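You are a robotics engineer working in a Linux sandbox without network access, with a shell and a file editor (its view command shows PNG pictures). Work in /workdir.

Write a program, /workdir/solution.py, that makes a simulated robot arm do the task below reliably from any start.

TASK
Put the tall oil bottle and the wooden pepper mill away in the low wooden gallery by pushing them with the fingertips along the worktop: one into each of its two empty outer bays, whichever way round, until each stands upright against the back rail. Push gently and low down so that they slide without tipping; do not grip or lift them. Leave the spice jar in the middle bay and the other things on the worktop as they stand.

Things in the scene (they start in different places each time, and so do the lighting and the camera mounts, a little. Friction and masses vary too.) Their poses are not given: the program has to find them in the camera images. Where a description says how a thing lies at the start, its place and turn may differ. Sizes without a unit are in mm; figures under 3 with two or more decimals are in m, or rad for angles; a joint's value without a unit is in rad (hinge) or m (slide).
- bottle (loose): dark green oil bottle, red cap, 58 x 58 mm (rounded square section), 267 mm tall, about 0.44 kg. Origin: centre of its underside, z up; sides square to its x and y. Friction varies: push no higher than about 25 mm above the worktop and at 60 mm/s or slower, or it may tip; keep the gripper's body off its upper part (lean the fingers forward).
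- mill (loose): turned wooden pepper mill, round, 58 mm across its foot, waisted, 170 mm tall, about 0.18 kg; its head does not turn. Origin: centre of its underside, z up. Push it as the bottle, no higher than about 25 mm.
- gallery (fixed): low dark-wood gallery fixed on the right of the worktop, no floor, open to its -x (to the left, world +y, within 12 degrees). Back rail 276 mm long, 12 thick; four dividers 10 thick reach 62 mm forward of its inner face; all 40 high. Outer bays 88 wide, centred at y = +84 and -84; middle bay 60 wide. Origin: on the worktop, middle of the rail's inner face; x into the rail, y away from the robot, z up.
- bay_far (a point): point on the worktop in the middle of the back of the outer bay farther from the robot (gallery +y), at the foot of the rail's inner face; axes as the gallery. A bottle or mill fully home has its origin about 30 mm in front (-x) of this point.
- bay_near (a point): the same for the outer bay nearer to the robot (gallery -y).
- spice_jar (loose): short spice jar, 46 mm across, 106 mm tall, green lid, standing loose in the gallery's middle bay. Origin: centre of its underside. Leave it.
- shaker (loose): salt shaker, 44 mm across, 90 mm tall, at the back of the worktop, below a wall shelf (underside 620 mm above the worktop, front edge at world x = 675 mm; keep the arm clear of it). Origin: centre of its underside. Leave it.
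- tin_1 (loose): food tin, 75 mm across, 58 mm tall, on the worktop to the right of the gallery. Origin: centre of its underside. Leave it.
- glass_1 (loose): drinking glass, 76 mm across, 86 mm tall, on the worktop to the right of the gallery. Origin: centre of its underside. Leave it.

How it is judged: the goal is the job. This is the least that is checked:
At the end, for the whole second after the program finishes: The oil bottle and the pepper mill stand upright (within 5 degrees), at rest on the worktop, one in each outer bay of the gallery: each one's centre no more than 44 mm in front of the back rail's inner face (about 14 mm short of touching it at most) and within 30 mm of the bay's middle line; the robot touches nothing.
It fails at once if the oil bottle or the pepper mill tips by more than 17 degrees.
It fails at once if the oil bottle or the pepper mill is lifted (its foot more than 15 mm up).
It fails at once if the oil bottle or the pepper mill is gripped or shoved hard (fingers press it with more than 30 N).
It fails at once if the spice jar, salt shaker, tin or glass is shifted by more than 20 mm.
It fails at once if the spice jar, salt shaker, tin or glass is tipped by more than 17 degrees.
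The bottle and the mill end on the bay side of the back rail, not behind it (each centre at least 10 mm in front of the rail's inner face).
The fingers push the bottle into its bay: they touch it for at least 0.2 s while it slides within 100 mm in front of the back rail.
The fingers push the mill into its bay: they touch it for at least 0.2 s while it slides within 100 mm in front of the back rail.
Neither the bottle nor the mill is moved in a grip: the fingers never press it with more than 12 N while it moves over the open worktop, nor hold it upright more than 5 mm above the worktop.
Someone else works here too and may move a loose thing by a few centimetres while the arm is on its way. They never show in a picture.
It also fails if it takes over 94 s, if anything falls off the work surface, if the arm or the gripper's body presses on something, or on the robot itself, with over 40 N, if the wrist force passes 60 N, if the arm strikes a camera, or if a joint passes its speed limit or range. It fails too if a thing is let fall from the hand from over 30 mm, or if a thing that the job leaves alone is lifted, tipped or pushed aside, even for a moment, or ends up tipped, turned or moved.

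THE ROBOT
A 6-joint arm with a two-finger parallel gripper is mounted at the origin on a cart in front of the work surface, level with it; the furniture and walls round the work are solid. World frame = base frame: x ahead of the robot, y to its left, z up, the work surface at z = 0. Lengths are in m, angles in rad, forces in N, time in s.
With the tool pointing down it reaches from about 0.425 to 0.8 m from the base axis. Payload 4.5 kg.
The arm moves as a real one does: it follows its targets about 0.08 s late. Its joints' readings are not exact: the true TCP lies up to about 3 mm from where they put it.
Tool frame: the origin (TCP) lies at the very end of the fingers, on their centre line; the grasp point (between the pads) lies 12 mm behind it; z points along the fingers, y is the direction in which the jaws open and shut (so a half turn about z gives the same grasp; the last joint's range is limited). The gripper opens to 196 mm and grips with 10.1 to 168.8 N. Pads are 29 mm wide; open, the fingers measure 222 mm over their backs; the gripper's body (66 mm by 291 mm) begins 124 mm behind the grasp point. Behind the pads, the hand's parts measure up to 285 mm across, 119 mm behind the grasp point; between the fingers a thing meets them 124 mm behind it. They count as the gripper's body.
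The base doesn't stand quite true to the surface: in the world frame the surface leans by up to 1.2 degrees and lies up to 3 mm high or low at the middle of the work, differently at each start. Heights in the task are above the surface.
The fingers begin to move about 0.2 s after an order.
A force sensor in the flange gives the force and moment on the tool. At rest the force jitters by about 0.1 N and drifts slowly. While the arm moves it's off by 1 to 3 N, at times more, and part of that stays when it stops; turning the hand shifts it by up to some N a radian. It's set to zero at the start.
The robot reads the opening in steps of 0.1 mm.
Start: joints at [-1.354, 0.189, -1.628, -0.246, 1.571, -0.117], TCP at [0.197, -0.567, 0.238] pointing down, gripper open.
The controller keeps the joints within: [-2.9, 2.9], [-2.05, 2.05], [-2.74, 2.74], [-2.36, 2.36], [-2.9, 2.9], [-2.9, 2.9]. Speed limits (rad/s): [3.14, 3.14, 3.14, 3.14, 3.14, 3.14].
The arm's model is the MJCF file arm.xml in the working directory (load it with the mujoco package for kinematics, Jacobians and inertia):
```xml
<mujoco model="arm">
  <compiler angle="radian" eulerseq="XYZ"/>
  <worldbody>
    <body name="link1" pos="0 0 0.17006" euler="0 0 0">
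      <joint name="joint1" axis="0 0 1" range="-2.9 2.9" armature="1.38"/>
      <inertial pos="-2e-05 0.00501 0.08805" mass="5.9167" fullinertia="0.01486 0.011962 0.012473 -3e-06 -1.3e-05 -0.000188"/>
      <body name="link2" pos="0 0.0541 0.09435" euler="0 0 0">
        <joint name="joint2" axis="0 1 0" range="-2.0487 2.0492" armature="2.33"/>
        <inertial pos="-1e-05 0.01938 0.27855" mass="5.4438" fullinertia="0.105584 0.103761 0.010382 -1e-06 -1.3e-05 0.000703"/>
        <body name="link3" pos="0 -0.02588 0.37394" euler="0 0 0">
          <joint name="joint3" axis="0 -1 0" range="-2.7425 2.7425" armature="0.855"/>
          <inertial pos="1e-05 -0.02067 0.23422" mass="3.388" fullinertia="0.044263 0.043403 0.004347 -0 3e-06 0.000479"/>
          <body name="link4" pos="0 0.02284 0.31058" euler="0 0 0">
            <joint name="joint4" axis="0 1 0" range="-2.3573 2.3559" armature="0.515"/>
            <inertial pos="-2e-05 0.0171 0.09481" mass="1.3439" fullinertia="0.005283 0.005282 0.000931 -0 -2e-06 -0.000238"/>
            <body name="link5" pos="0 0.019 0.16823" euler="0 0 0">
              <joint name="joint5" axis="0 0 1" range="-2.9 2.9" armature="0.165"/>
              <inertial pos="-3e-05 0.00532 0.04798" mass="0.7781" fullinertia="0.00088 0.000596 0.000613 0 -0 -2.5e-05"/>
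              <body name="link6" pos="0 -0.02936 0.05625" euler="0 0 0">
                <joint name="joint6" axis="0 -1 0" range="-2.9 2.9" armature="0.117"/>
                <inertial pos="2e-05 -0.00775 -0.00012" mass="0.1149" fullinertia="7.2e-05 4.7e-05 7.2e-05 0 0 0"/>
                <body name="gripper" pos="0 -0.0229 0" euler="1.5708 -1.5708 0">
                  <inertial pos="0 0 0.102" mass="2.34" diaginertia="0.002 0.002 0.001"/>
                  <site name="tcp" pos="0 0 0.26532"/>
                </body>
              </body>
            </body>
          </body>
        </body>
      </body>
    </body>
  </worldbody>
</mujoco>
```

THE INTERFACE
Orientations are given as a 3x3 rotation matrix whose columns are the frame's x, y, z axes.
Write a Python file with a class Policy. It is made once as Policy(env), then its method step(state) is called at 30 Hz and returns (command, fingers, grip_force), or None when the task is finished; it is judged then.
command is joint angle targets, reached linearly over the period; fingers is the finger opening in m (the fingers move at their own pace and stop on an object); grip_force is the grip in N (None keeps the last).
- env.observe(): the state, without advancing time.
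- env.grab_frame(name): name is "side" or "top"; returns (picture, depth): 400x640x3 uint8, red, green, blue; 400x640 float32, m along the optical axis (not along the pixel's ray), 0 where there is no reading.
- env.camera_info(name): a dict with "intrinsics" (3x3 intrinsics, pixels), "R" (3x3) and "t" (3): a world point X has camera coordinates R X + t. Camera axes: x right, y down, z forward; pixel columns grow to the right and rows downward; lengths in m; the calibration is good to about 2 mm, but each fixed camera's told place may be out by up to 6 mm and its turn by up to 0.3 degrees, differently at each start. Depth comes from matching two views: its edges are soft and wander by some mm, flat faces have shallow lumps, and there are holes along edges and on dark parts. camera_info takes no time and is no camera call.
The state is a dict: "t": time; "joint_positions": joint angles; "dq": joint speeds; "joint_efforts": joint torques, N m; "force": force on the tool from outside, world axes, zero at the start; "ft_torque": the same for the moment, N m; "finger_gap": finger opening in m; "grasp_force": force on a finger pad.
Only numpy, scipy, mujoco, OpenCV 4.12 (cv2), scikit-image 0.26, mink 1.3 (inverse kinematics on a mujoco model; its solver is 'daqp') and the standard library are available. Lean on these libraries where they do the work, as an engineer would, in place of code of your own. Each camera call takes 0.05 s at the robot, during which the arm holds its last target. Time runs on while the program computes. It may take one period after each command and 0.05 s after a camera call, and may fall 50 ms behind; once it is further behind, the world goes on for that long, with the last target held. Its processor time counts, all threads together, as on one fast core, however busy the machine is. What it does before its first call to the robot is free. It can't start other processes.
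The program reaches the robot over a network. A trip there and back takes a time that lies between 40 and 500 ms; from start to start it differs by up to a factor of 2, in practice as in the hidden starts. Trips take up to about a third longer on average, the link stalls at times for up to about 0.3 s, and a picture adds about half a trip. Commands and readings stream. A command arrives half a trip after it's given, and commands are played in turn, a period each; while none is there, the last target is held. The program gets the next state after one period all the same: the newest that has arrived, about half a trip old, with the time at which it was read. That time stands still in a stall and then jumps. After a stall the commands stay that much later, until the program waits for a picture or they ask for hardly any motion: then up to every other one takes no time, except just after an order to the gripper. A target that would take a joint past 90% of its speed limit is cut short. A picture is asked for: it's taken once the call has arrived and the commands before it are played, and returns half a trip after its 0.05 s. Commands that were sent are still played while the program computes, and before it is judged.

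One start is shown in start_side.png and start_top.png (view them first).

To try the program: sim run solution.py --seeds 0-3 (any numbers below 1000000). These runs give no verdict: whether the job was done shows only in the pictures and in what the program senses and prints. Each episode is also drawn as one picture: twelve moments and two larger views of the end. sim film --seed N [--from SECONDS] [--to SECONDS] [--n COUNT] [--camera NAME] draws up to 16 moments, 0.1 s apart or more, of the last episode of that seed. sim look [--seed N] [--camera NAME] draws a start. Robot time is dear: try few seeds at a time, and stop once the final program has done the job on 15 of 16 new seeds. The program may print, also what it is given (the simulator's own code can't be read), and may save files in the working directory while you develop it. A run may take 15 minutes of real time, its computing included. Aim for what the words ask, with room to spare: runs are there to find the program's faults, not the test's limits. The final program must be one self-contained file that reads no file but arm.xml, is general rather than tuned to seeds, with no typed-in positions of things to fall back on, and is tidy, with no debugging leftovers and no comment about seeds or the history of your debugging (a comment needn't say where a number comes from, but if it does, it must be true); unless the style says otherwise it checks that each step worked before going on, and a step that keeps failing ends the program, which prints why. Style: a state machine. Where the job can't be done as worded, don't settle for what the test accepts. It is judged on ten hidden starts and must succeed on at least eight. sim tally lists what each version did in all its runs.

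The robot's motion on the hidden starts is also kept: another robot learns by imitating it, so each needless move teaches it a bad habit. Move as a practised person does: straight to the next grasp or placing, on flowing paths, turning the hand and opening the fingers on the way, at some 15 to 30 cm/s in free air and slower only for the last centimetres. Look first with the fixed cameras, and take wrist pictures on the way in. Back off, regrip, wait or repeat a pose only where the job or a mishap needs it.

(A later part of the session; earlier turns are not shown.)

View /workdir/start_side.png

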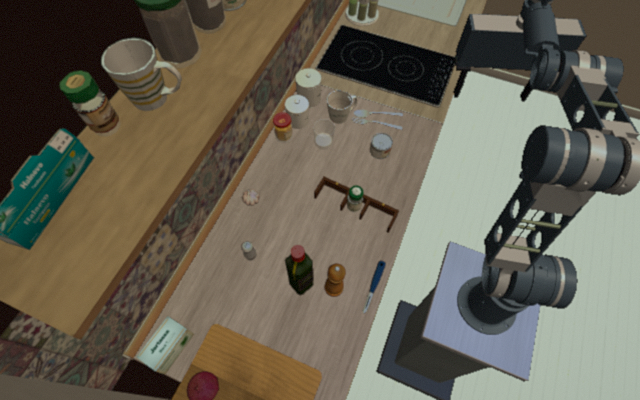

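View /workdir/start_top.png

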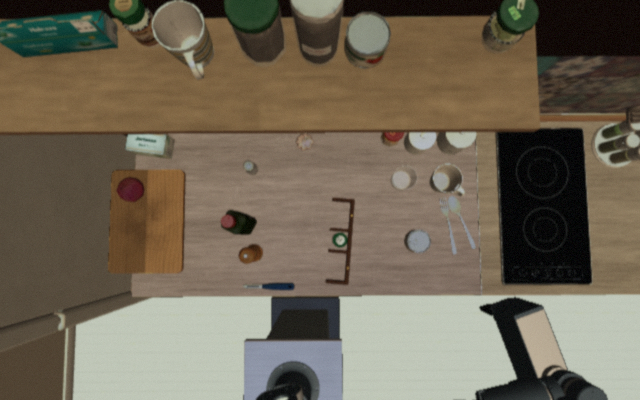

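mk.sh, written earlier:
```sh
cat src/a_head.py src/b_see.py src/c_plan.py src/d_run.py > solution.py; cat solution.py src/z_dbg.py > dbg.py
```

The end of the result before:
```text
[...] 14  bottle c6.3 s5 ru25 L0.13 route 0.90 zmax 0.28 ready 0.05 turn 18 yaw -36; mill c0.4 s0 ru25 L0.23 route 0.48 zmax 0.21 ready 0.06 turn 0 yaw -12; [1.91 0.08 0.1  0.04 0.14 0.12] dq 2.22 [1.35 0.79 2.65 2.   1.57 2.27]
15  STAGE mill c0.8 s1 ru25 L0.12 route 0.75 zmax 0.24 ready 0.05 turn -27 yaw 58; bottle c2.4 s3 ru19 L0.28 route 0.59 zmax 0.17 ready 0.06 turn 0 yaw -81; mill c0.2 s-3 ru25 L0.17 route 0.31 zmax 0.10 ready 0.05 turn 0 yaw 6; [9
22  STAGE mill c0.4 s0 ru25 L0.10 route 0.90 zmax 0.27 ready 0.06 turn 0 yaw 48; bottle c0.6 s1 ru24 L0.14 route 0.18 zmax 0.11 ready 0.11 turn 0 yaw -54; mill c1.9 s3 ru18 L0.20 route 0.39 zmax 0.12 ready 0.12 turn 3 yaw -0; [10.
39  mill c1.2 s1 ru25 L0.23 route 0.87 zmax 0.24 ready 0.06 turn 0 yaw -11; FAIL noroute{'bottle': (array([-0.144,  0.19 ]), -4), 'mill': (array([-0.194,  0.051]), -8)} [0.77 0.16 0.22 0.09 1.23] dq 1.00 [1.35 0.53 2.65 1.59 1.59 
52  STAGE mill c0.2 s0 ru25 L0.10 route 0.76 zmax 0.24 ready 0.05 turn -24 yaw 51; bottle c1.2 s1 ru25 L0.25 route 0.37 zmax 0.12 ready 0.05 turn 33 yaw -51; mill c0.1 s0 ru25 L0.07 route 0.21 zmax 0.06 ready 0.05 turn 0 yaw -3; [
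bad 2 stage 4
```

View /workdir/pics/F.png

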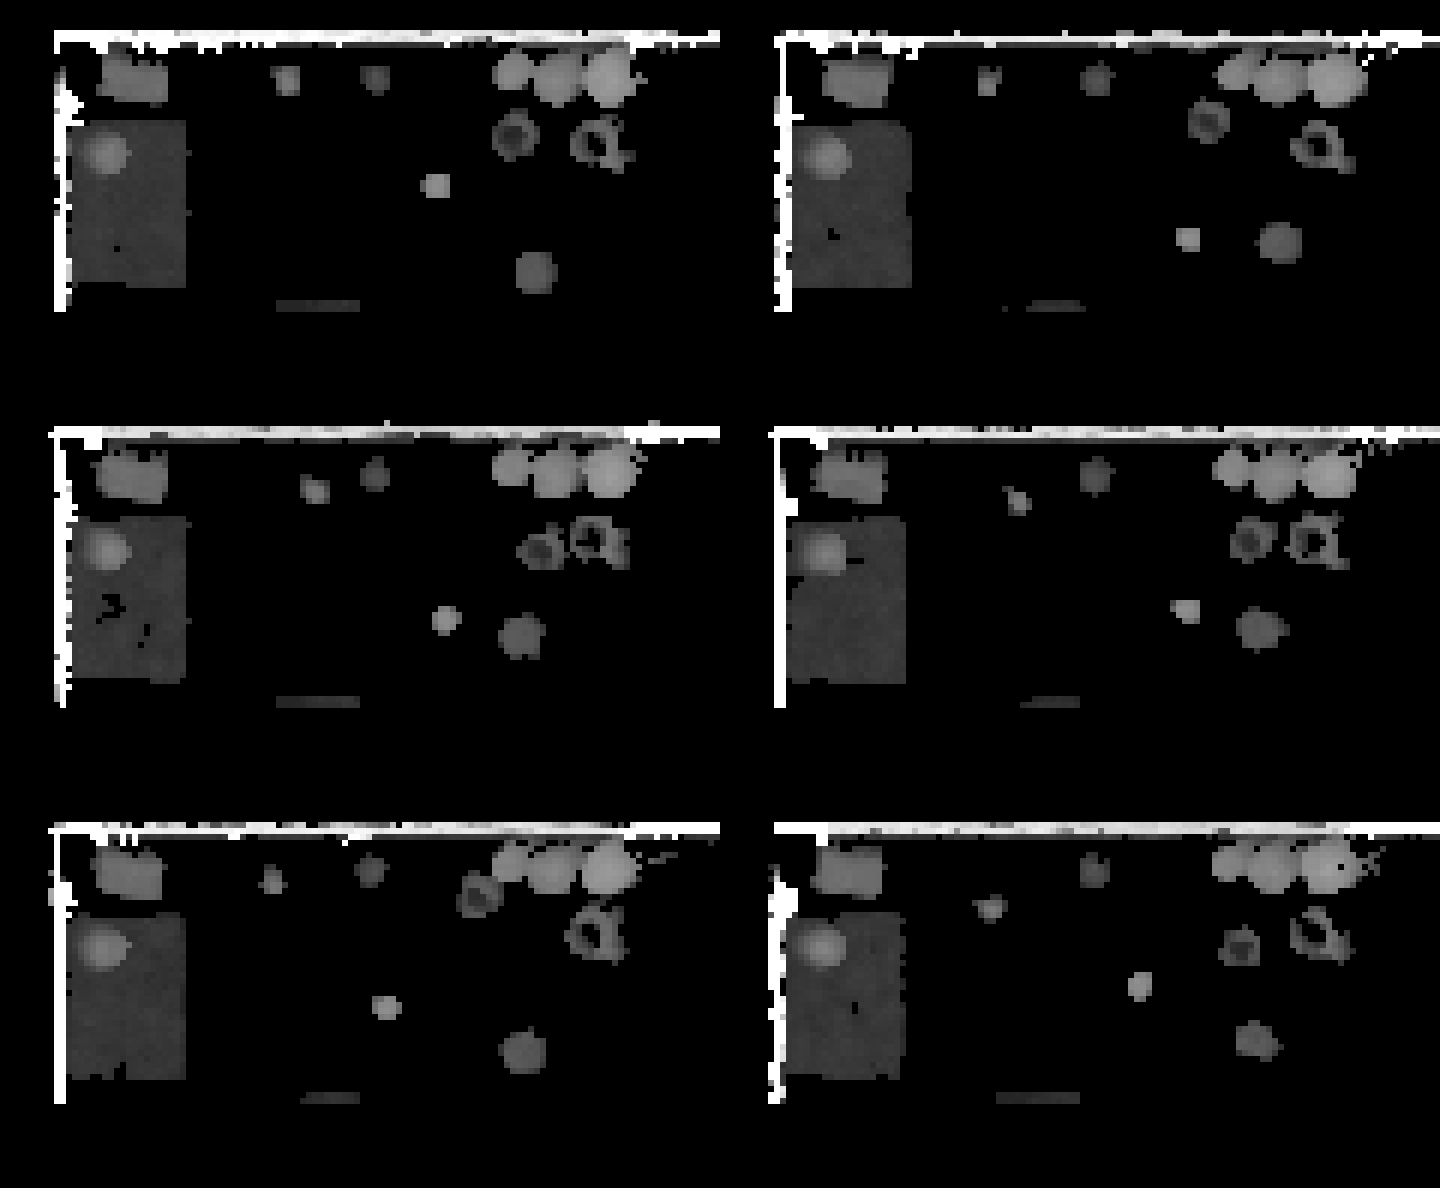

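```bash
cd /workdir && sh mk.sh && md5sum solution.py && sim run dbg.py --seeds 300 > log300.txt 2>&1; tail -60 log300.txt | cut -c1-220
```

```bash
cd /workdir && cat solution.py | sed -n 1,620p
```

```text
a30960727de66934290ef3bb35fb9d47  solution.py
seed 300: ran (48.03 s, 15.71 s of it while the program computed)
  peaks (forces smoothed over 0.04 s; joint_speed as a share of its limit): {'wrist_N': 5.77, 'joint_speed': 0.35}; upsets: ['bottle was moved 15 mm at 33.7 s']
  printed:
    ID 1037621
    0.5 plan 17.60s mill bay 0 cost 1.2 short -5.6 len 424 yaw -2 lean 28 roll [0. 0. 0.] z 240
    17.8 look aim top ['bottle', 'mill'] bottle [-349.9  175.6] 2.3deg mill [-452.1 -108.4]
       fingers [-0.6  0.2]
    17.7 aim 0.17s mill bay 0 cost 1.2 short -5.6 len 424 yaw -2 lean 28 roll [ 0. -0.  0.] z 53
    26.0 look steer top ['bottle', 'mill'] bottle [-349.7  175.5] 2.1deg mill [-130.3  -88.6] offset [ 2.8 -1.5]
    30.2 look confirm top ['bottle', 'mill'] bottle [-349.8  175.5] 2.5deg mill [-27.4 -83.3]
    30.2 plan 2.88s bottle bay 1 cost 6.7 short 10.8 len 340 yaw 5 lean 20 roll [17.   9.1  1.6] z 13
    34.8 look aim top ['bottle', 'mill'] bottle [-341.9  162.4] 3.1deg MOVED [  8.  -13.2] mill [-27.2 -83.3]
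       fingers [-0.7 -4.4]
    34.6 aim 0.37s bottle bay 1 cost 1.4 short 1.9 len 325 yaw 4 lean 25 roll [ 6.9  4.5 -0.3] z 102
    41.5 look steer top ['bottle', 'mill'] bottle [-132.9  111.3] -26.3deg mill [-27.5 -83.4] offset [-3.5  2.1] skew -0.6
    44.4 look confirm top ['bottle', 'mill'] bottle [-33.  86.] -1.0deg mill [-27.5 -83.3]
    The bottle stands 4 mm short of the rail.
    45.2 look regroup top ['bottle', 'mill'] bottle [-32.4  85.8] -1.3deg mill [-27.5 -83.2]
    46.6 look withdraw top ['bottle', 'mill'] bottle [-32.4  85.8] -1.4deg mill [-27.4 -83.3]
    Done: bottle in the far bay, 3 mm from the rail and 2 mm off the middle; mill in the near bay, 0 mm from the rail and 1 mm off the middle
seed 300 drawn, picture: /workdir/pics/film_74_300.png
1 run
```

```text
"""Push the oil bottle and the pepper mill into the outer bays of the gallery.

The hand leans forward and pushes with the tips of its two slightly opened
fingers, which cradle the round mill and lie flat on a side of the bottle, so
that either one follows the hand along a curved stroke.  Things are located by
fitting their outlines to the top camera's picture; the fingers are located in
the same way, which ties that camera to the arm.

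Everything is planned in the worktop frame: the world frame, tilted and raised
so that the worktop is z = 0.  A thing's pose is (x, y, yaw).  A hand pose is
(x, y, z, yaw, lean, roll): the TCP, the direction in which the hand faces, and
its tilts forwards and sideways.
"""
import collections
import enum
import itertools
from dataclasses import dataclass

import cv2
import mink
import mujoco
import numpy as np
from scipy import ndimage
from scipy.interpolate import BSpline, CubicSpline
from scipy.optimize import least_squares
from scipy.spatial.transform import Rotation

cv2.setNumThreads(1)

PERIOD = 1 / 30
DEG = np.pi / 180

# Where the work is looked for: (x, y) limits of the open worktop, and its middle.
WORK_LOW, WORK_HIGH = np.array([0.32, -0.42]), np.array([0.78, 0.42])
WORK_MIDDLE = (WORK_LOW + WORK_HIGH) / 2
SHELF_EDGE, SHELF_UNDERSIDE = 0.675, 0.620

# The gallery, in its own frame: its boards as (x0, x1, y0, y1).
BAY_DEPTH, BAY_MIDDLES, GALLERY_HEIGHT = 0.062, (-0.084, 0.084), 0.040
BOARDS = [(0.0, 0.012, -0.138, 0.138)] + [
    (-BAY_DEPTH, 0.0, y - 0.005, y + 0.005) for y in (-0.133, -0.035, 0.035, 0.133)]
DIVIDER_ENDS = np.array([(x0, y) for x0, _, y0, y1 in BOARDS[1:] for y in (y0, y1)])

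# The things: half their width at the foot, and sections (z, half width, corner radius).
HALF_WIDTH = 0.029
HEIGHT = {"bottle": 0.267, "mill": 0.170}
SECTIONS = {
    "bottle": [[(0.0, 0.0295, 0.012), (0.189, 0.030, 0.013), (0.235, 0.014, 0.014)],
               [(0.235, 0.0168, 0.0168), (0.267, 0.0168, 0.0168)]],
    "mill": [[(0.0, 0.029, 0.029), (0.032, 0.027, 0.027), (0.080, 0.019, 0.019)],
             [(0.110, 0.024, 0.024), (0.137, 0.0247, 0.0247), (0.152, 0.018, 0.018)]],
}

# The hand, in the tool frame.
FINGER_HALF_WIDTH, FINGER_LENGTH = 0.0145, 0.131
TIP_THICKNESS, FINGER_THICKNESS = 0.010, 0.013
BODY_HALF = np.array([0.033, 0.1455, 0.067])
BODY_CENTRE = np.array([0.0, 0.0, -0.198])


class Failure(Exception):
    """The job cannot go on; the message says why."""


def wrap(angle, period=2 * np.pi):
    return (angle + period / 2) % period - period / 2


def heading(yaw):
    return np.stack([np.cos(yaw), np.sin(yaw)], -1)


def turned(xy, yaw):
    c, s = np.cos(yaw), np.sin(yaw)
    return np.stack([c * xy[..., 0] - s * xy[..., 1], s * xy[..., 0] + c * xy[..., 1]], -1)


def to_local(frame, xy):
    return turned(xy - frame[:2], -frame[2])


def from_local(frame, xy):
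    return frame[:2] + turned(np.asarray(xy), frame[2])


def box_corners(*ranges):
    return np.array(list(itertools.product(*ranges)))


def box_distance(points, centre, half):
    """Signed distance from points to an axis-aligned box."""
    d = np.array([np.abs(points[..., i] - c) - h for i, (c, h) in enumerate(zip(centre, half))])
    return np.sqrt((np.maximum(d, 0) ** 2).sum(0)) + np.minimum(d.max(0), 0)


def hand_axes(hand):
    """Tool axes, as columns, of hand poses (..., 6)."""
    angles = hand[..., [3, 5, 4]].reshape(-1, 3) * [1, 1, -1]
    axes = Rotation.from_euler("ZXY", angles).as_matrix() * [1, -1, -1]
    return axes.reshape(hand.shape[:-1] + (3, 3))


def hand_pose(position, axes):
    """Inverse of hand_axes for one pose."""
    yaw, roll, pitch = Rotation.from_matrix(axes * [1, -1, -1]).as_euler("ZXY")
    return np.r_[position, yaw, -pitch, roll]


# ---------------------------------------------------------------- seeing

def section_points(z, half, radius):
    angles = np.arange(20) // 5 * np.pi / 2 + np.arange(20) % 5 * np.pi / 8
    corner = (np.arange(20) // 5 + 0.5) * np.pi / 2
    xy = np.sqrt(2) * (half - radius) * heading(corner) + radius * heading(angles)
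    return np.c_[xy, np.full(20, z)]


# Outline models: lists of convex parts, each given by its corner points.
SHAPES = {name: [np.vstack([section_points(*s) for s in part]) for part in parts]
          for name, parts in SECTIONS.items()}
SHAPES["gallery"] = [box_corners(b[:2], b[2:], (0, GALLERY_HEIGHT)) for b in BOARDS]


def placed(name, pose):
    return [np.c_[from_local(pose, p[:, :2]), p[:, 2]] for p in SHAPES[name]]


def finger_parts(hand, gap):
    inner = gap / 2
    width = (-FINGER_HALF_WIDTH, FINGER_HALF_WIDTH)
    finger = np.vstack([box_corners(width, (inner, inner + TIP_THICKNESS), (0,)),
                        box_corners(width, (inner, inner + FINGER_THICKNESS), (-FINGER_LENGTH,))])
    return [hand[:3] + (finger * [1, side, 1]) @ hand_axes(hand).T for side in (1, -1)]


def body_part(hand):
    return hand[:3] + (BODY_CENTRE + box_corners(*[(-h, h) for h in BODY_HALF])) @ hand_axes(hand).T


def hand_parts(hand, gap):
    return finger_parts(hand, gap) + [body_part(hand)]


class Camera:
    """A fixed camera: camera coordinates are R X + t."""

    def __init__(self, info):
        self.K, self.R, self.t = (np.array(info[k], float) for k in ("intrinsics", "R", "t"))
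        v, u = np.mgrid[:400, :640]
        self.rays = (np.dstack([u, v, np.ones_like(u)]) @ np.linalg.inv(self.K).T).astype(np.float32)

    @property
    def centre(self):
        return -self.R.T @ self.t

    def project(self, points):
        p = (points @ self.R.T + self.t) @ self.K.T
        return p[..., :2] / p[..., 2:]

    def cloud(self, depth):
        points = cv2.transform(self.rays * depth[..., None], np.c_[self.R.T, self.centre])
        points[depth <= 0] = -1.0
        return points

    def point_at_height(self, pixel, z):
        ray = self.R.T @ np.linalg.solve(self.K, np.r_[pixel, 1])
        return (self.centre + ray * (z - self.centre[2]) / ray[2])[:2]

    def rebase(self, rotation, origin):
        """Work from now on in the frame that has these axes and this origin."""
        self.R, self.t = self.R @ rotation, self.R @ origin + self.t

    def move(self, shift):
        """Move the camera, and so all that it shows, along the worktop."""
        self.rebase(np.eye(3), -np.r_[shift, 0])


def over_worktop(points):
    x, y = points[..., 0], points[..., 1]
    return (x > WORK_LOW[0]) & (x < WORK_HIGH[0]) & (y > WORK_LOW[1]) & (y < WORK_HIGH[1])


def fit_worktop(points):
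    """Slopes in x and y, and the height at the middle of the work."""
    points = points[::2, ::2]
    points = points[over_worktop(points) & (np.abs(points[..., 2]) < 0.03)]
    if len(points) < 1000:
        raise Failure("the worktop is not in view")
    terms = np.c_[points[:, :2] - WORK_MIDDLE, np.ones(len(points))]
    keep = np.ones(len(points), bool)
    for _ in range(5):
        plane = np.linalg.lstsq(terms[keep], points[keep, 2], rcond=None)[0]
        error = points[:, 2] - terms @ plane
        keep = np.abs(error) < 2.5 * error[keep].std()
    return plane


def plane_frame(plane):
    """Axes and origin of the frame whose z = 0 is that plane; the middle of the work keeps its x, y."""
    rotation = Rotation.from_rotvec([plane[1], -plane[0], 0]).as_matrix()
    return rotation, np.r_[WORK_MIDDLE, plane[2]] - rotation @ np.r_[WORK_MIDDLE, 0]


class View:
    """One picture, with the means to find things in it."""

    def __init__(self, camera, picture, depth):
        self.camera = camera
        self.points = camera.cloud(depth)
        self.on_worktop = over_worktop(self.points)
        bare = self.on_worktop & (np.abs(self.points[..., 2]) < 0.006)
        if bare.sum() < 1000:
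            raise Failure("the worktop is not in view")
        red, green, blue = cv2.split(picture / np.median(picture[bare][::5], axis=0).astype(np.float32))
        self.red = np.clip((red - green - 0.03) / 0.24, 0, 1)
        self.orange = (red - blue > 0.15) & (blue < 0.75)
        dark = np.clip((0.92 - np.minimum(np.minimum(red, green), blue)) / 0.52, 0, 1)
        self.solid = np.maximum(dark, self.red)
        self.overhead = cv2.dilate((self.points[..., 2] > 0.29).astype(np.uint8), np.ones((7, 7), np.uint8)) > 0
        self.not_wood = (self.solid > 0.6) | (blue - red > 0.2)

    def outside(self, parts, pixels):
        """How far pixels lie outside the outline of convex parts, in pixels."""
        distance = np.full(len(pixels), np.inf)
        for part in parts:
            hull = cv2.convexHull(self.camera.project(part).astype(np.float32))[:, 0].astype(float)
            edges = np.roll(hull, -1, 0) - hull
            lengths = np.hypot(*edges.T)
            real = lengths > 0.05
            normals = edges[real, ::-1] * [1, -1] / lengths[real, None]
            reach = pixels @ normals.T - (hull[real] * normals).sum(1)
            distance = np.minimum(distance, reach.max(1))
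        return distance

    def rim(self, parts, width, others):
        """The pixels round an outline that belong neither to the other parts nor to the arm."""
        corners = self.camera.project(np.vstack(parts))
        u0, v0 = np.clip(corners.min(0) - width, 0, (639, 399)).astype(int)
        u1, v1 = np.clip(corners.max(0) + width + 1, 0, (639, 399)).astype(int)
        pixels = np.mgrid[u0:u1 + 1, v0:v1 + 1].reshape(2, -1).T
        pixels = pixels[np.abs(self.outside(parts, pixels)) < width]
        return pixels[(self.outside(others, pixels) > 2.0) & ~self.overhead[pixels[:, 1], pixels[:, 0]]]

    def mismatch(self, parts, pixels, image):
        cover = 0.5 - 0.5 * np.tanh(self.outside(parts, pixels) / 0.9)
        return cover - image[pixels[:, 1], pixels[:, 0]]

    def fit(self, model, start, others, with_cap=False):
        """Fit model(values) to the picture; returns the values and the share of the rim that disagrees."""
        values = np.array(start, float)
        scale = np.array([0.003, 0.003, 0.1])[:len(values)]
        for width in (4.5, 3.0):
            pixels = self.rim(model(values), width, others)
            cap_pixels = self.rim(model(values)[-1:], width, []) if with_cap else []
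            if len(pixels) < 30 or len(pixels) + len(cap_pixels) < 90:
                return values, 1.0

            def residuals(step):
                parts = model(values + scale * (step - 1))
                errors = self.mismatch(parts, pixels, self.solid)
                if with_cap:
                    errors = np.r_[errors, self.mismatch(parts[-1:], cap_pixels, self.red)]
                return errors

            result = least_squares(residuals, np.ones(len(values)), diff_step=0.03, loss="soft_l1",
                                   f_scale=0.3, xtol=0.01, max_nfev=8)
            values = values + scale * (result.x - 1)
        return values, float(np.mean(np.abs(result.fun) > 0.5))

    def find_gallery(self):
        cell = 0.004
        x, y = np.meshgrid(*map(np.arange, WORK_LOW - 0.09, WORK_HIGH + 0.04, (cell, cell)), indexing="ij")
        pixels = self.camera.project(np.dstack([x, y, np.full_like(x, 0.03)])).astype(np.float32)
        low = (self.points[..., 2] > 0.008) & (self.points[..., 2] < 0.06)
        plan_view = cv2.remap(self.solid * low, pixels, None, cv2.INTER_LINEAR)
        offsets = np.moveaxis(np.mgrid[-40:41, -26:27], 0, -1) * cell
        best = (-1.0, None)
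        for yaw in np.arange(-106, -73, 4) * DEG:
            template = (gallery_distance(turned(offsets, -yaw)) < 0.001).astype(np.float32)
            _, score, _, (j, i) = cv2.minMaxLoc(cv2.matchTemplate(plan_view, template, cv2.TM_CCOEFF))
            if score > best[0]:
                best = (score, [x[i + 40, j + 26], y[i + 40, j + 26], yaw])
        pose, disagreement = self.fit(lambda p: placed("gallery", p), best[1], [])
        return pose if disagreement < 0.25 else None

    def spot(self, name):
        """Rough place of a thing from the coloured blob at its top, or None."""
        colour, low, high, level = {"bottle": (self.red > 0.45, 0.22, 0.29, 0.258),
                                    "mill": (self.orange, 0.11, 0.19, 0.140)}[name]
        z = self.points[..., 2]
        mask = colour & self.on_worktop & (z > low) & (z < high)
        count, _, stats, centres = cv2.connectedComponentsWithStats(mask.astype(np.uint8))
        if count < 2 or stats[1:, cv2.CC_STAT_AREA].max() < 30:
            return None
        return self.camera.point_at_height(centres[1 + stats[1:, cv2.CC_STAT_AREA].argmax()], level)

    def find_thing(self, name, xy, others):
        """Pose of a thing that was spotted at xy, or None if its outline isn't there."""
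        if name == "mill":
            xy, disagreement = self.fit(lambda p: placed(name, np.r_[p, 0]), xy, others)
            return np.r_[xy, 0] if disagreement < 0.2 else None
        pixels = self.rim(placed(name, np.r_[xy, 0]), 6, others)
        yaw = min(np.arange(0, 90, 15) * DEG, key=lambda a: np.square(
            self.mismatch(placed(name, np.r_[xy, a]), pixels, self.solid)).sum())
        pose, disagreement = self.fit(lambda p: placed(name, p), np.r_[xy, yaw], others, with_cap=True)
        return pose if disagreement < 0.2 else None

    def find_things(self, others):
        """Poses, by name, of those things that can be seen."""
        spots = {name: spot for name in HEIGHT if (spot := self.spot(name)) is not None}
        poses = {}
        for name, spot in spots.items():
            beside = [part for other in spots if other != name for part in placed(other, np.r_[spots[other], 0])]
            poses[name] = self.find_thing(name, spot, others + beside)
        return {name: pose for name, pose in poses.items() if pose is not None}

    def find_fingers(self, hand, gap, others):
        """How far from their known place the fingers appear, or None if they can't be made out."""
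        fingers = finger_parts(hand, gap)
        others = others + [hand[:3] + 0.9 * (body_part(hand) - hand[:3])]

        def model(offset):
            return [part + np.r_[offset, 0] for part in fingers]

        pixels = self.rim(fingers, 7, others)
        steps = np.arange(-3, 4) * 0.004
        start = min(itertools.product(steps, steps), key=lambda offset: np.square(
            self.mismatch(model(offset), pixels, self.solid)).sum())
        offset, disagreement = self.fit(model, start, others)
        return offset if disagreement < 0.1 and np.linalg.norm(offset) < 0.018 else None

    def obstacle_points(self, known, gallery):
        """Points on whatever stands about, other than the known parts and the gallery."""
        def covered(parts):
            mask = np.zeros(self.solid.shape, np.uint8)
            for part in parts:
                cv2.fillConvexPoly(mask, cv2.convexHull(self.camera.project(part).round().astype(np.int32)), 1)
            return cv2.dilate(mask, np.ones((11, 11), np.uint8)) > 0

        z = self.points[..., 2]
        raised = (z > 0.016) | (self.not_wood & self.on_worktop & (z > -0.01))
        raised &= ~covered(known) & ~(covered(placed("gallery", gallery)) & (z < 0.06))
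        # Depth is smeared below an edge, and widely so below one as high as the shelf's.
        smeared = (cv2.dilate(z, np.ones((5, 5))) - z > 0.075) | (cv2.dilate(z, np.ones((15, 15))) - z > 0.4)
        return self.points[ndimage.binary_opening(raised & ~smeared, np.ones((2, 2)))]

    def misses(self, points):
        """Which of the points this view cannot show, being outside it or behind something high."""
        blocked = cv2.dilate(self.points[..., 2], np.ones((17, 17))) > 0.4
        u, v = np.round(self.camera.project(points)).T
        return ndimage.map_coordinates(blocked.astype(np.uint8), (v, u), order=0, cval=1) > 0


def gallery_distance(xy, boards=BOARDS):
    """Signed distance to the gallery's boards from points given in its frame."""
    return np.min([box_distance(xy, ((x0 + x1) / 2, (y0 + y1) / 2), ((x1 - x0) / 2, (y1 - y0) / 2))
                   for x0, x1, y0, y1 in boards], axis=0)


# ---------------------------------------------------------------- clearances

# Balls (z, radius) up the axis of each thing that together enclose it.
BALLS = {"bottle": np.array([(0.02, 0.037), (0.05, 0.037), (0.08, 0.037), (0.11, 0.037), (0.14, 0.037),
                             (0.175, 0.038), (0.215, 0.028), (0.252, 0.022)]),
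         "mill": np.array([(0.02, 0.030), (0.06, 0.027), (0.11, 0.027), (0.143, 0.028)])}

# Points on the edges of the gripper's body, in the tool frame.
BODY_POINTS = BODY_CENTRE + BODY_HALF * np.vstack([
    box_corners((-1,), np.linspace(-1, 1, 9), (1,)), box_corners((1,), np.linspace(-1, 1, 5), (1,)),
    box_corners((-1, 1), (-1, 1), (-1,))])

# The arm's lengths, as in arm.xml.
WRIST_BACK, WRIST_LINK = 0.31758, 0.22448    # TCP to the axis of joint 5; along that axis to joint 4
ARM_OFFSET, SHOULDER_HEIGHT = 0.07006, 0.26441
UPPER_ARM, FOREARM = 0.37394, 0.31058
ARM_RADII = np.array([0.048, 0.042, 0.042, 0.042, 0.060, 0.060, 0.060, 0.058, 0.058, 0.058])
SHOULDER_TO_JOINT4 = (0.178, 0.645)
JOINT4_MIN_RADIUS, JOINT4_LIMIT, JOINT6_LIMIT = 0.150, 2.22, 2.75


def arm_posture(hand, axes):
    """Centres of the balls round the wrist and forearm, and the room (m) left in the arm's reach, for many poses."""
    along = axes[..., 2]
    wrist = hand[..., :3] - WRIST_BACK * along
    radius = np.maximum(np.hypot(wrist[..., 0], wrist[..., 1]), 0.1)
    base = np.arctan2(wrist[..., 1], wrist[..., 0]) - np.arcsin(ARM_OFFSET / radius)
    across = np.stack([-np.sin(base), np.cos(base), 0 * base], -1)
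    link = np.cross(along, across)
    link /= np.linalg.norm(link, axis=-1, keepdims=True)
    hinge = wrist - WRIST_LINK * link
    out, up = (hinge[..., :2] * heading(base)).sum(-1), hinge[..., 2] - SHOULDER_HEIGHT
    span = np.hypot(out, up)
    forearm_pitch = np.arctan2(out, up) + np.arccos(
        np.clip((FOREARM ** 2 + span ** 2 - UPPER_ARM ** 2) / (2 * FOREARM * span), -1, 1))
    joint4 = np.arccos(link[..., 2]) - forearm_pitch
    joint6 = np.arctan2(-(link * axes[..., 1]).sum(-1), (link * axes[..., 0]).sum(-1))
    joint6 = wrap(joint6 - np.pi / 2) + np.pi / 2
    room = np.min([span - SHOULDER_TO_JOINT4[0], SHOULDER_TO_JOINT4[1] - span, out - JOINT4_MIN_RADIUS,
                   0.1 * (JOINT4_LIMIT - np.abs(joint4)), 0.1 * (JOINT6_LIMIT - joint6)], axis=0)
    forearm = np.concatenate([np.sin(forearm_pitch)[..., None] * heading(base), np.cos(forearm_pitch)[..., None]], -1)
    centres = ([wrist - d * link for d in (0, 0.05, 0.10, 0.15)] + [hinge + d * across for d in (0.01, -0.035, -0.08)]
               + [hinge - 0.03 * across - d * forearm for d in (0.07, 0.14, 0.21)])
    return np.stack(centres, -2), room


def hidden_by_arm(hand, name, xy, eye):
    """For many hand poses, whether the arm keeps the eye from seeing the fingertips or a thing at xy."""
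    foot = np.c_[np.broadcast_to(xy, (len(hand), 2)), np.zeros(len(hand))]
    points = np.stack([foot, foot + [0, 0, HEIGHT[name]], hand[:, :3]], 1)
    balls = arm_posture(hand, hand_axes(hand))[0] - eye
    rays = (points - eye) / np.linalg.norm(points - eye, axis=-1, keepdims=True)
    misses = np.linalg.norm(np.cross(balls[..., None, :, :], rays[..., None, :]), axis=-1)
    return (misses < ARM_RADII + 0.015).any((-1, -2))


class Surroundings:
    """The gallery, the shelf, the walls, and a distance map of all else that is to be left alone."""

    CELL = 0.0125
    LOW, SHAPE = np.array([0.15, -0.75]), (66, 120)
    LEVELS = 34

    def __init__(self, gallery, points):
        self.gallery = gallery
        self.shift = np.zeros(2)
        self.heights = self.height_map(points)
        # The x of the back wall and the y of the left one, from the high points beyond the work.
        high = points[points[:, 2] > 0.16]
        beyond = [high[high[:, i] > WORK_HIGH[i] + 0.05, i] for i in (0, 1)]
        if min(map(len, beyond)) < 50:
            raise Failure("the walls round the worktop cannot be seen")
        self.walls = np.array([np.percentile(wall, 25) for wall in beyond])
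        self.rebuild()

    def height_map(self, points):
        cells = np.round((points[:, :2] - self.shift - self.LOW) / self.CELL).astype(int)
        inside = ((cells >= 0) & (cells < self.SHAPE)).all(1)
        heights = np.full(self.SHAPE, -1.0)
        np.maximum.at(heights, tuple(cells[inside].T), np.maximum(points[inside, 2], 0.007))
        return heights

    def rebuild(self):
        free = np.arange(self.LEVELS) * self.CELL > self.heights[..., None] + self.CELL / 2
        depth = ndimage.distance_transform_cdt(~free, "taxicab") - 1
        self.field = np.where(free, ndimage.distance_transform_edt(free), -depth) * self.CELL

    def update(self, points):
        """Add whatever has been put in a new place."""
        heights = self.height_map(points)
        new = heights > np.maximum(ndimage.maximum_filter(self.heights, 3), 0) + 0.03
        if new.sum() > 2:
            self.heights = np.maximum(self.heights, heights)
            self.rebuild()

    def move(self, shift):
        self.shift = self.shift + shift
        self.gallery = self.gallery + np.r_[shift, 0]

    def clutter_distance(self, points):
        cells = (points - np.r_[self.LOW + self.shift, 0]) / self.CELL
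        return ndimage.map_coordinates(self.field, np.moveaxis(cells, -1, 0), order=1, mode="nearest")

    def hand_room(self, hand, gap, things):
        """Distances (last axis) of hand poses from each thing, from the surroundings, from the limits of reach."""
        axes, tcp = hand_axes(hand), hand[..., None, :3]
        arm, reach = arm_posture(hand, axes)
        fingers = (0, 0, -FINGER_LENGTH / 2), (FINGER_HALF_WIDTH, gap / 2 + FINGER_THICKNESS, FINGER_LENGTH / 2)

        to_things = []
        for name, pose in things.items():
            z, radii = BALLS[name].T
            local = (np.c_[np.tile(pose[:2], (len(z), 1)), z] - tcp) @ axes
            to_hand = np.minimum(box_distance(local, BODY_CENTRE, BODY_HALF), box_distance(local, *fingers)) - radii
            to_arm = np.linalg.norm(arm - np.r_[pose[:2], z[-1]], axis=-1) - ARM_RADII - radii[-1]
            to_things.append(np.minimum(to_hand.min(-1), to_arm.min(-1)))

        tips = box_corners((-1, 1), (-1, 1), (0,)) * [FINGER_HALF_WIDTH, gap / 2 + TIP_THICKNESS, 0]
        shafts = box_corners((-1,), (-1, 1), (-0.03, -0.06, -0.09)) * [*fingers[1][:2], 1]
        points = tcp + np.vstack([tips, shafts, BODY_POINTS]) @ np.swapaxes(axes, -1, -2)
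        points = np.concatenate([points, arm[..., (0, 4), :]], -2)
        radii = np.r_[np.zeros(points.shape[-2] - 2), ARM_RADII[[0, 4]]]
        to_shelf = np.maximum(SHELF_EDGE - 0.01 - points[..., 0], SHELF_UNDERSIDE - points[..., 2])
        to_walls = (self.walls + self.shift - points[..., :2]).min(-1)
        to_clutter = np.min([self.clutter_distance(points), to_shelf, to_walls], axis=0) - radii
        body_height = points[..., len(tips) + len(shafts):, 2].min(-1) - GALLERY_HEIGHT

        # The fingers have to enter the bays, so their distance from the gallery counts double.
        tips_to_boards = np.maximum(gallery_distance(to_local(self.gallery, points[..., :4, :2])),
                                    points[..., :4, 2] - GALLERY_HEIGHT)
        ends = np.array([(*xy, z) for xy in from_local(self.gallery, DIVIDER_ENDS) for z in (0.015, GALLERY_HEIGHT)])
        to_gallery = np.minimum(tips_to_boards.min(-1), box_distance((ends - tcp) @ axes, *fingers).min(-1))
        to_fixed = np.min([to_clutter.min(-1), body_height, 2 * to_gallery], axis=0)
        return np.stack(to_things + [to_fixed, reach], -1)

    def thing_room(self, name, xy, yaw, others):
        """Distances of a sliding thing from the dividers, and from all else that stands on the worktop."""
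        core = PUSH[name].flat
        local, turn = to_local(self.gallery, xy)[..., None, :], (yaw - self.gallery[2])[..., None]
        corners = local + turned(box_corners((-core, core), (-core, core)), turn)
        to_dividers = np.minimum(box_distance(turned(DIVIDER_ENDS - local, -turn), (0, 0), (core, core)).min(-1),
                                 gallery_distance(corners, BOARDS[1:]).min(-1)) - (HALF_WIDTH - core)
        foot = np.concatenate([xy, 0 * xy[..., :1]], -1)
        to_others = np.minimum(self.clutter_distance(foot), xy[..., 0] - WORK_LOW[0] + 0.015)
        for other, pose in others.items():
            to_others = np.minimum(to_others, np.linalg.norm(xy - pose[:2], axis=-1) - BALLS[other][0, 1])
        return to_dividers, to_others - BALLS[name][0, 1]


# ---------------------------------------------------------------- planning

@dataclass(frozen=True)
class PushModel:
    gap: float       # finger opening
    behind: float    # from the fingertips to the thing's axis
    flat: float      # half the width of its flat sides
    drag: float      # radius at which friction resists its turning
    support: float   # how far off centre the line of the push may cross the fingertips
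    slant: float     # how far its motion may deviate from where the hand faces


PUSH = {"bottle": PushModel(gap=0.023, behind=0.029, flat=0.017, drag=0.031, support=0.011, slant=15 * DEG),
        "mill": PushModel(gap=0.038, behind=0.018, flat=0.0, drag=0.025, support=0.013, slant=24 * DEG)}

TIP_CLEARANCE, PUSH_HEIGHT = 0.0065, 0.025
LEAN, LEAN_RANGE, ROLL_LIMIT = 28 * DEG, (20 * DEG, 38 * DEG), 18 * DEG
RUN_UP = (0.009, 0.025)    # the least and the usual free way behind the point of contact
MARGIN, DIVIDER_MARGIN, TRAVEL_MARGIN = 0.018, 0.011, 0.045
COMFORTABLE, TOLERABLE, UTMOST = 0.004, 0.008, 0.011    # by how much a stroke may fall short of its margins
AWKWARD_COST = 1.5                                      # a dearer stroke is worth a longer search


def spline_basis(controls, degree, samples):
    """The matrix that turns control points into samples of a clamped spline."""
    knots = np.pad(np.linspace(0, 1, controls - degree + 1), degree, mode="edge")
    return BSpline(knots, np.eye(controls), degree)(np.linspace(0, 1, samples))


def pushing_hand(name, xy, yaw, lean, roll):
    """Hand poses that touch a thing at xy, as low as they safely can."""
    model = PUSH[name]
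    z = (TIP_CLEARANCE + FINGER_HALF_WIDTH * np.sin(lean) * np.cos(roll)
         + (model.gap / 2 + TIP_THICKNESS) * (np.hypot(np.sin(roll), 0.03) - 0.03))
    front = np.stack([FINGER_HALF_WIDTH * np.cos(lean) + model.behind,
                      -FINGER_HALF_WIDTH * np.sin(lean) * np.sin(roll)], -1)
    return np.concatenate([xy - turned(front, yaw), np.stack([z, yaw, lean, roll], -1)], -1)


def backed_off(hand, back, up=0.0):
    moved = hand.copy()
    moved[..., :2] -= back * heading(hand[..., 3])
    moved[..., 2] += up
    return moved


def optimise(terms, start, scale, evaluations):
    """Minimise terms(batch) -> (costs, shortfalls in m); returns the values, their cost and worst shortfall."""
    def jacobian(x):
        rows = residuals(terms, x + np.vstack([0 * x, np.diag(1e-3 * scale)]))
        return ((rows[1:] - rows[0]) / (1e-3 * scale[:, None])).T

    result = least_squares(lambda x: residuals(terms, x[None])[0], start, jacobian, x_scale=scale,
                           ftol=4e-3, max_nfev=evaluations)
    return result.x, 2 * result.cost, terms(result.x[None])[1].max()


def residuals(terms, batch):
    costs, shortfalls = terms(batch)
    return np.hstack([costs, 150 * np.maximum(shortfalls, 0)])


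def best_of(terms, guesses, count):
    return guesses[np.argsort(np.square(residuals(terms, guesses)).sum(1))[:count]]


class Stroke:
    """One push of a thing, as Bezier curves for its place and for the hand's yaw and roll.

    Its values: five control points in the goal's frame (10), yaws (6), rolls (3), lean, run-up.
    A stroke either ends against the rail of a bay or, with no bay, makes room anywhere on the worktop.
    """

    SCALE = np.r_[np.full(8, 0.03), 0.005, 0.005, np.full(6, 0.15), np.full(4, 0.1), 0.01]
    SAMPLES = 22
    BASES = {count: (spline_basis(6, 5, count), spline_basis(3, 2, count)) for count in (SAMPLES, 200)}

    def __init__(self, name, goal, bay, things, surroundings):
        self.name, self.bay, self.goal = name, bay, goal
        self.start = things[name]
        self.others = {other: pose for other, pose in things.items() if other != name}
        self.surroundings = surroundings
        self.values, self.cost, self.shortfall = None, np.inf, np.inf

    @property
    def run_up(self):
        return self.values[20]

    def curves(self, values, count):
        quintic, quadratic = self.BASES[count]
        points = from_local(self.goal, values[:, :10].reshape(-1, 5, 2))
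        xy = quintic[:, :1] * self.start[:2] + quintic[:, 1:] @ points
        yaw, roll = values[:, 10:16] @ quintic.T, values[:, 16:19] @ quadratic.T
        return xy, pushing_hand(self.name, xy, yaw, values[:, 19:20] + 0 * yaw, roll)

    def path(self):
        """The thing's places and the hand's poses, finely sampled."""
        xy, hand = self.curves(self.values[None], 200)
        return xy[0], hand[0]

    def terms(self, values):
        model = PUSH[self.name]
        xy, hand = self.curves(values, self.SAMPLES)
        z, yaw, lean, roll = np.moveaxis(hand[..., 2:], -1, 0)
        steps, turns = np.diff(xy, axis=1), np.diff(yaw)
        lengths = np.linalg.norm(steps, axis=-1) + 1e-6
        slant = wrap(np.arctan2(steps[..., 1], steps[..., 0]) - yaw[:, 1:] + turns / 2)
        off_centre = model.behind * np.sin(slant) + model.drag ** 2 * turns / lengths
        contact = z + FINGER_HALF_WIDTH * np.sin(lean) * np.cos(roll) + model.gap / 2 * np.abs(np.sin(roll))

        run_up = values[:, 20:]
        with_run_up = np.concatenate([backed_off(hand[:, :1], run_up[..., None]), hand], 1)
```

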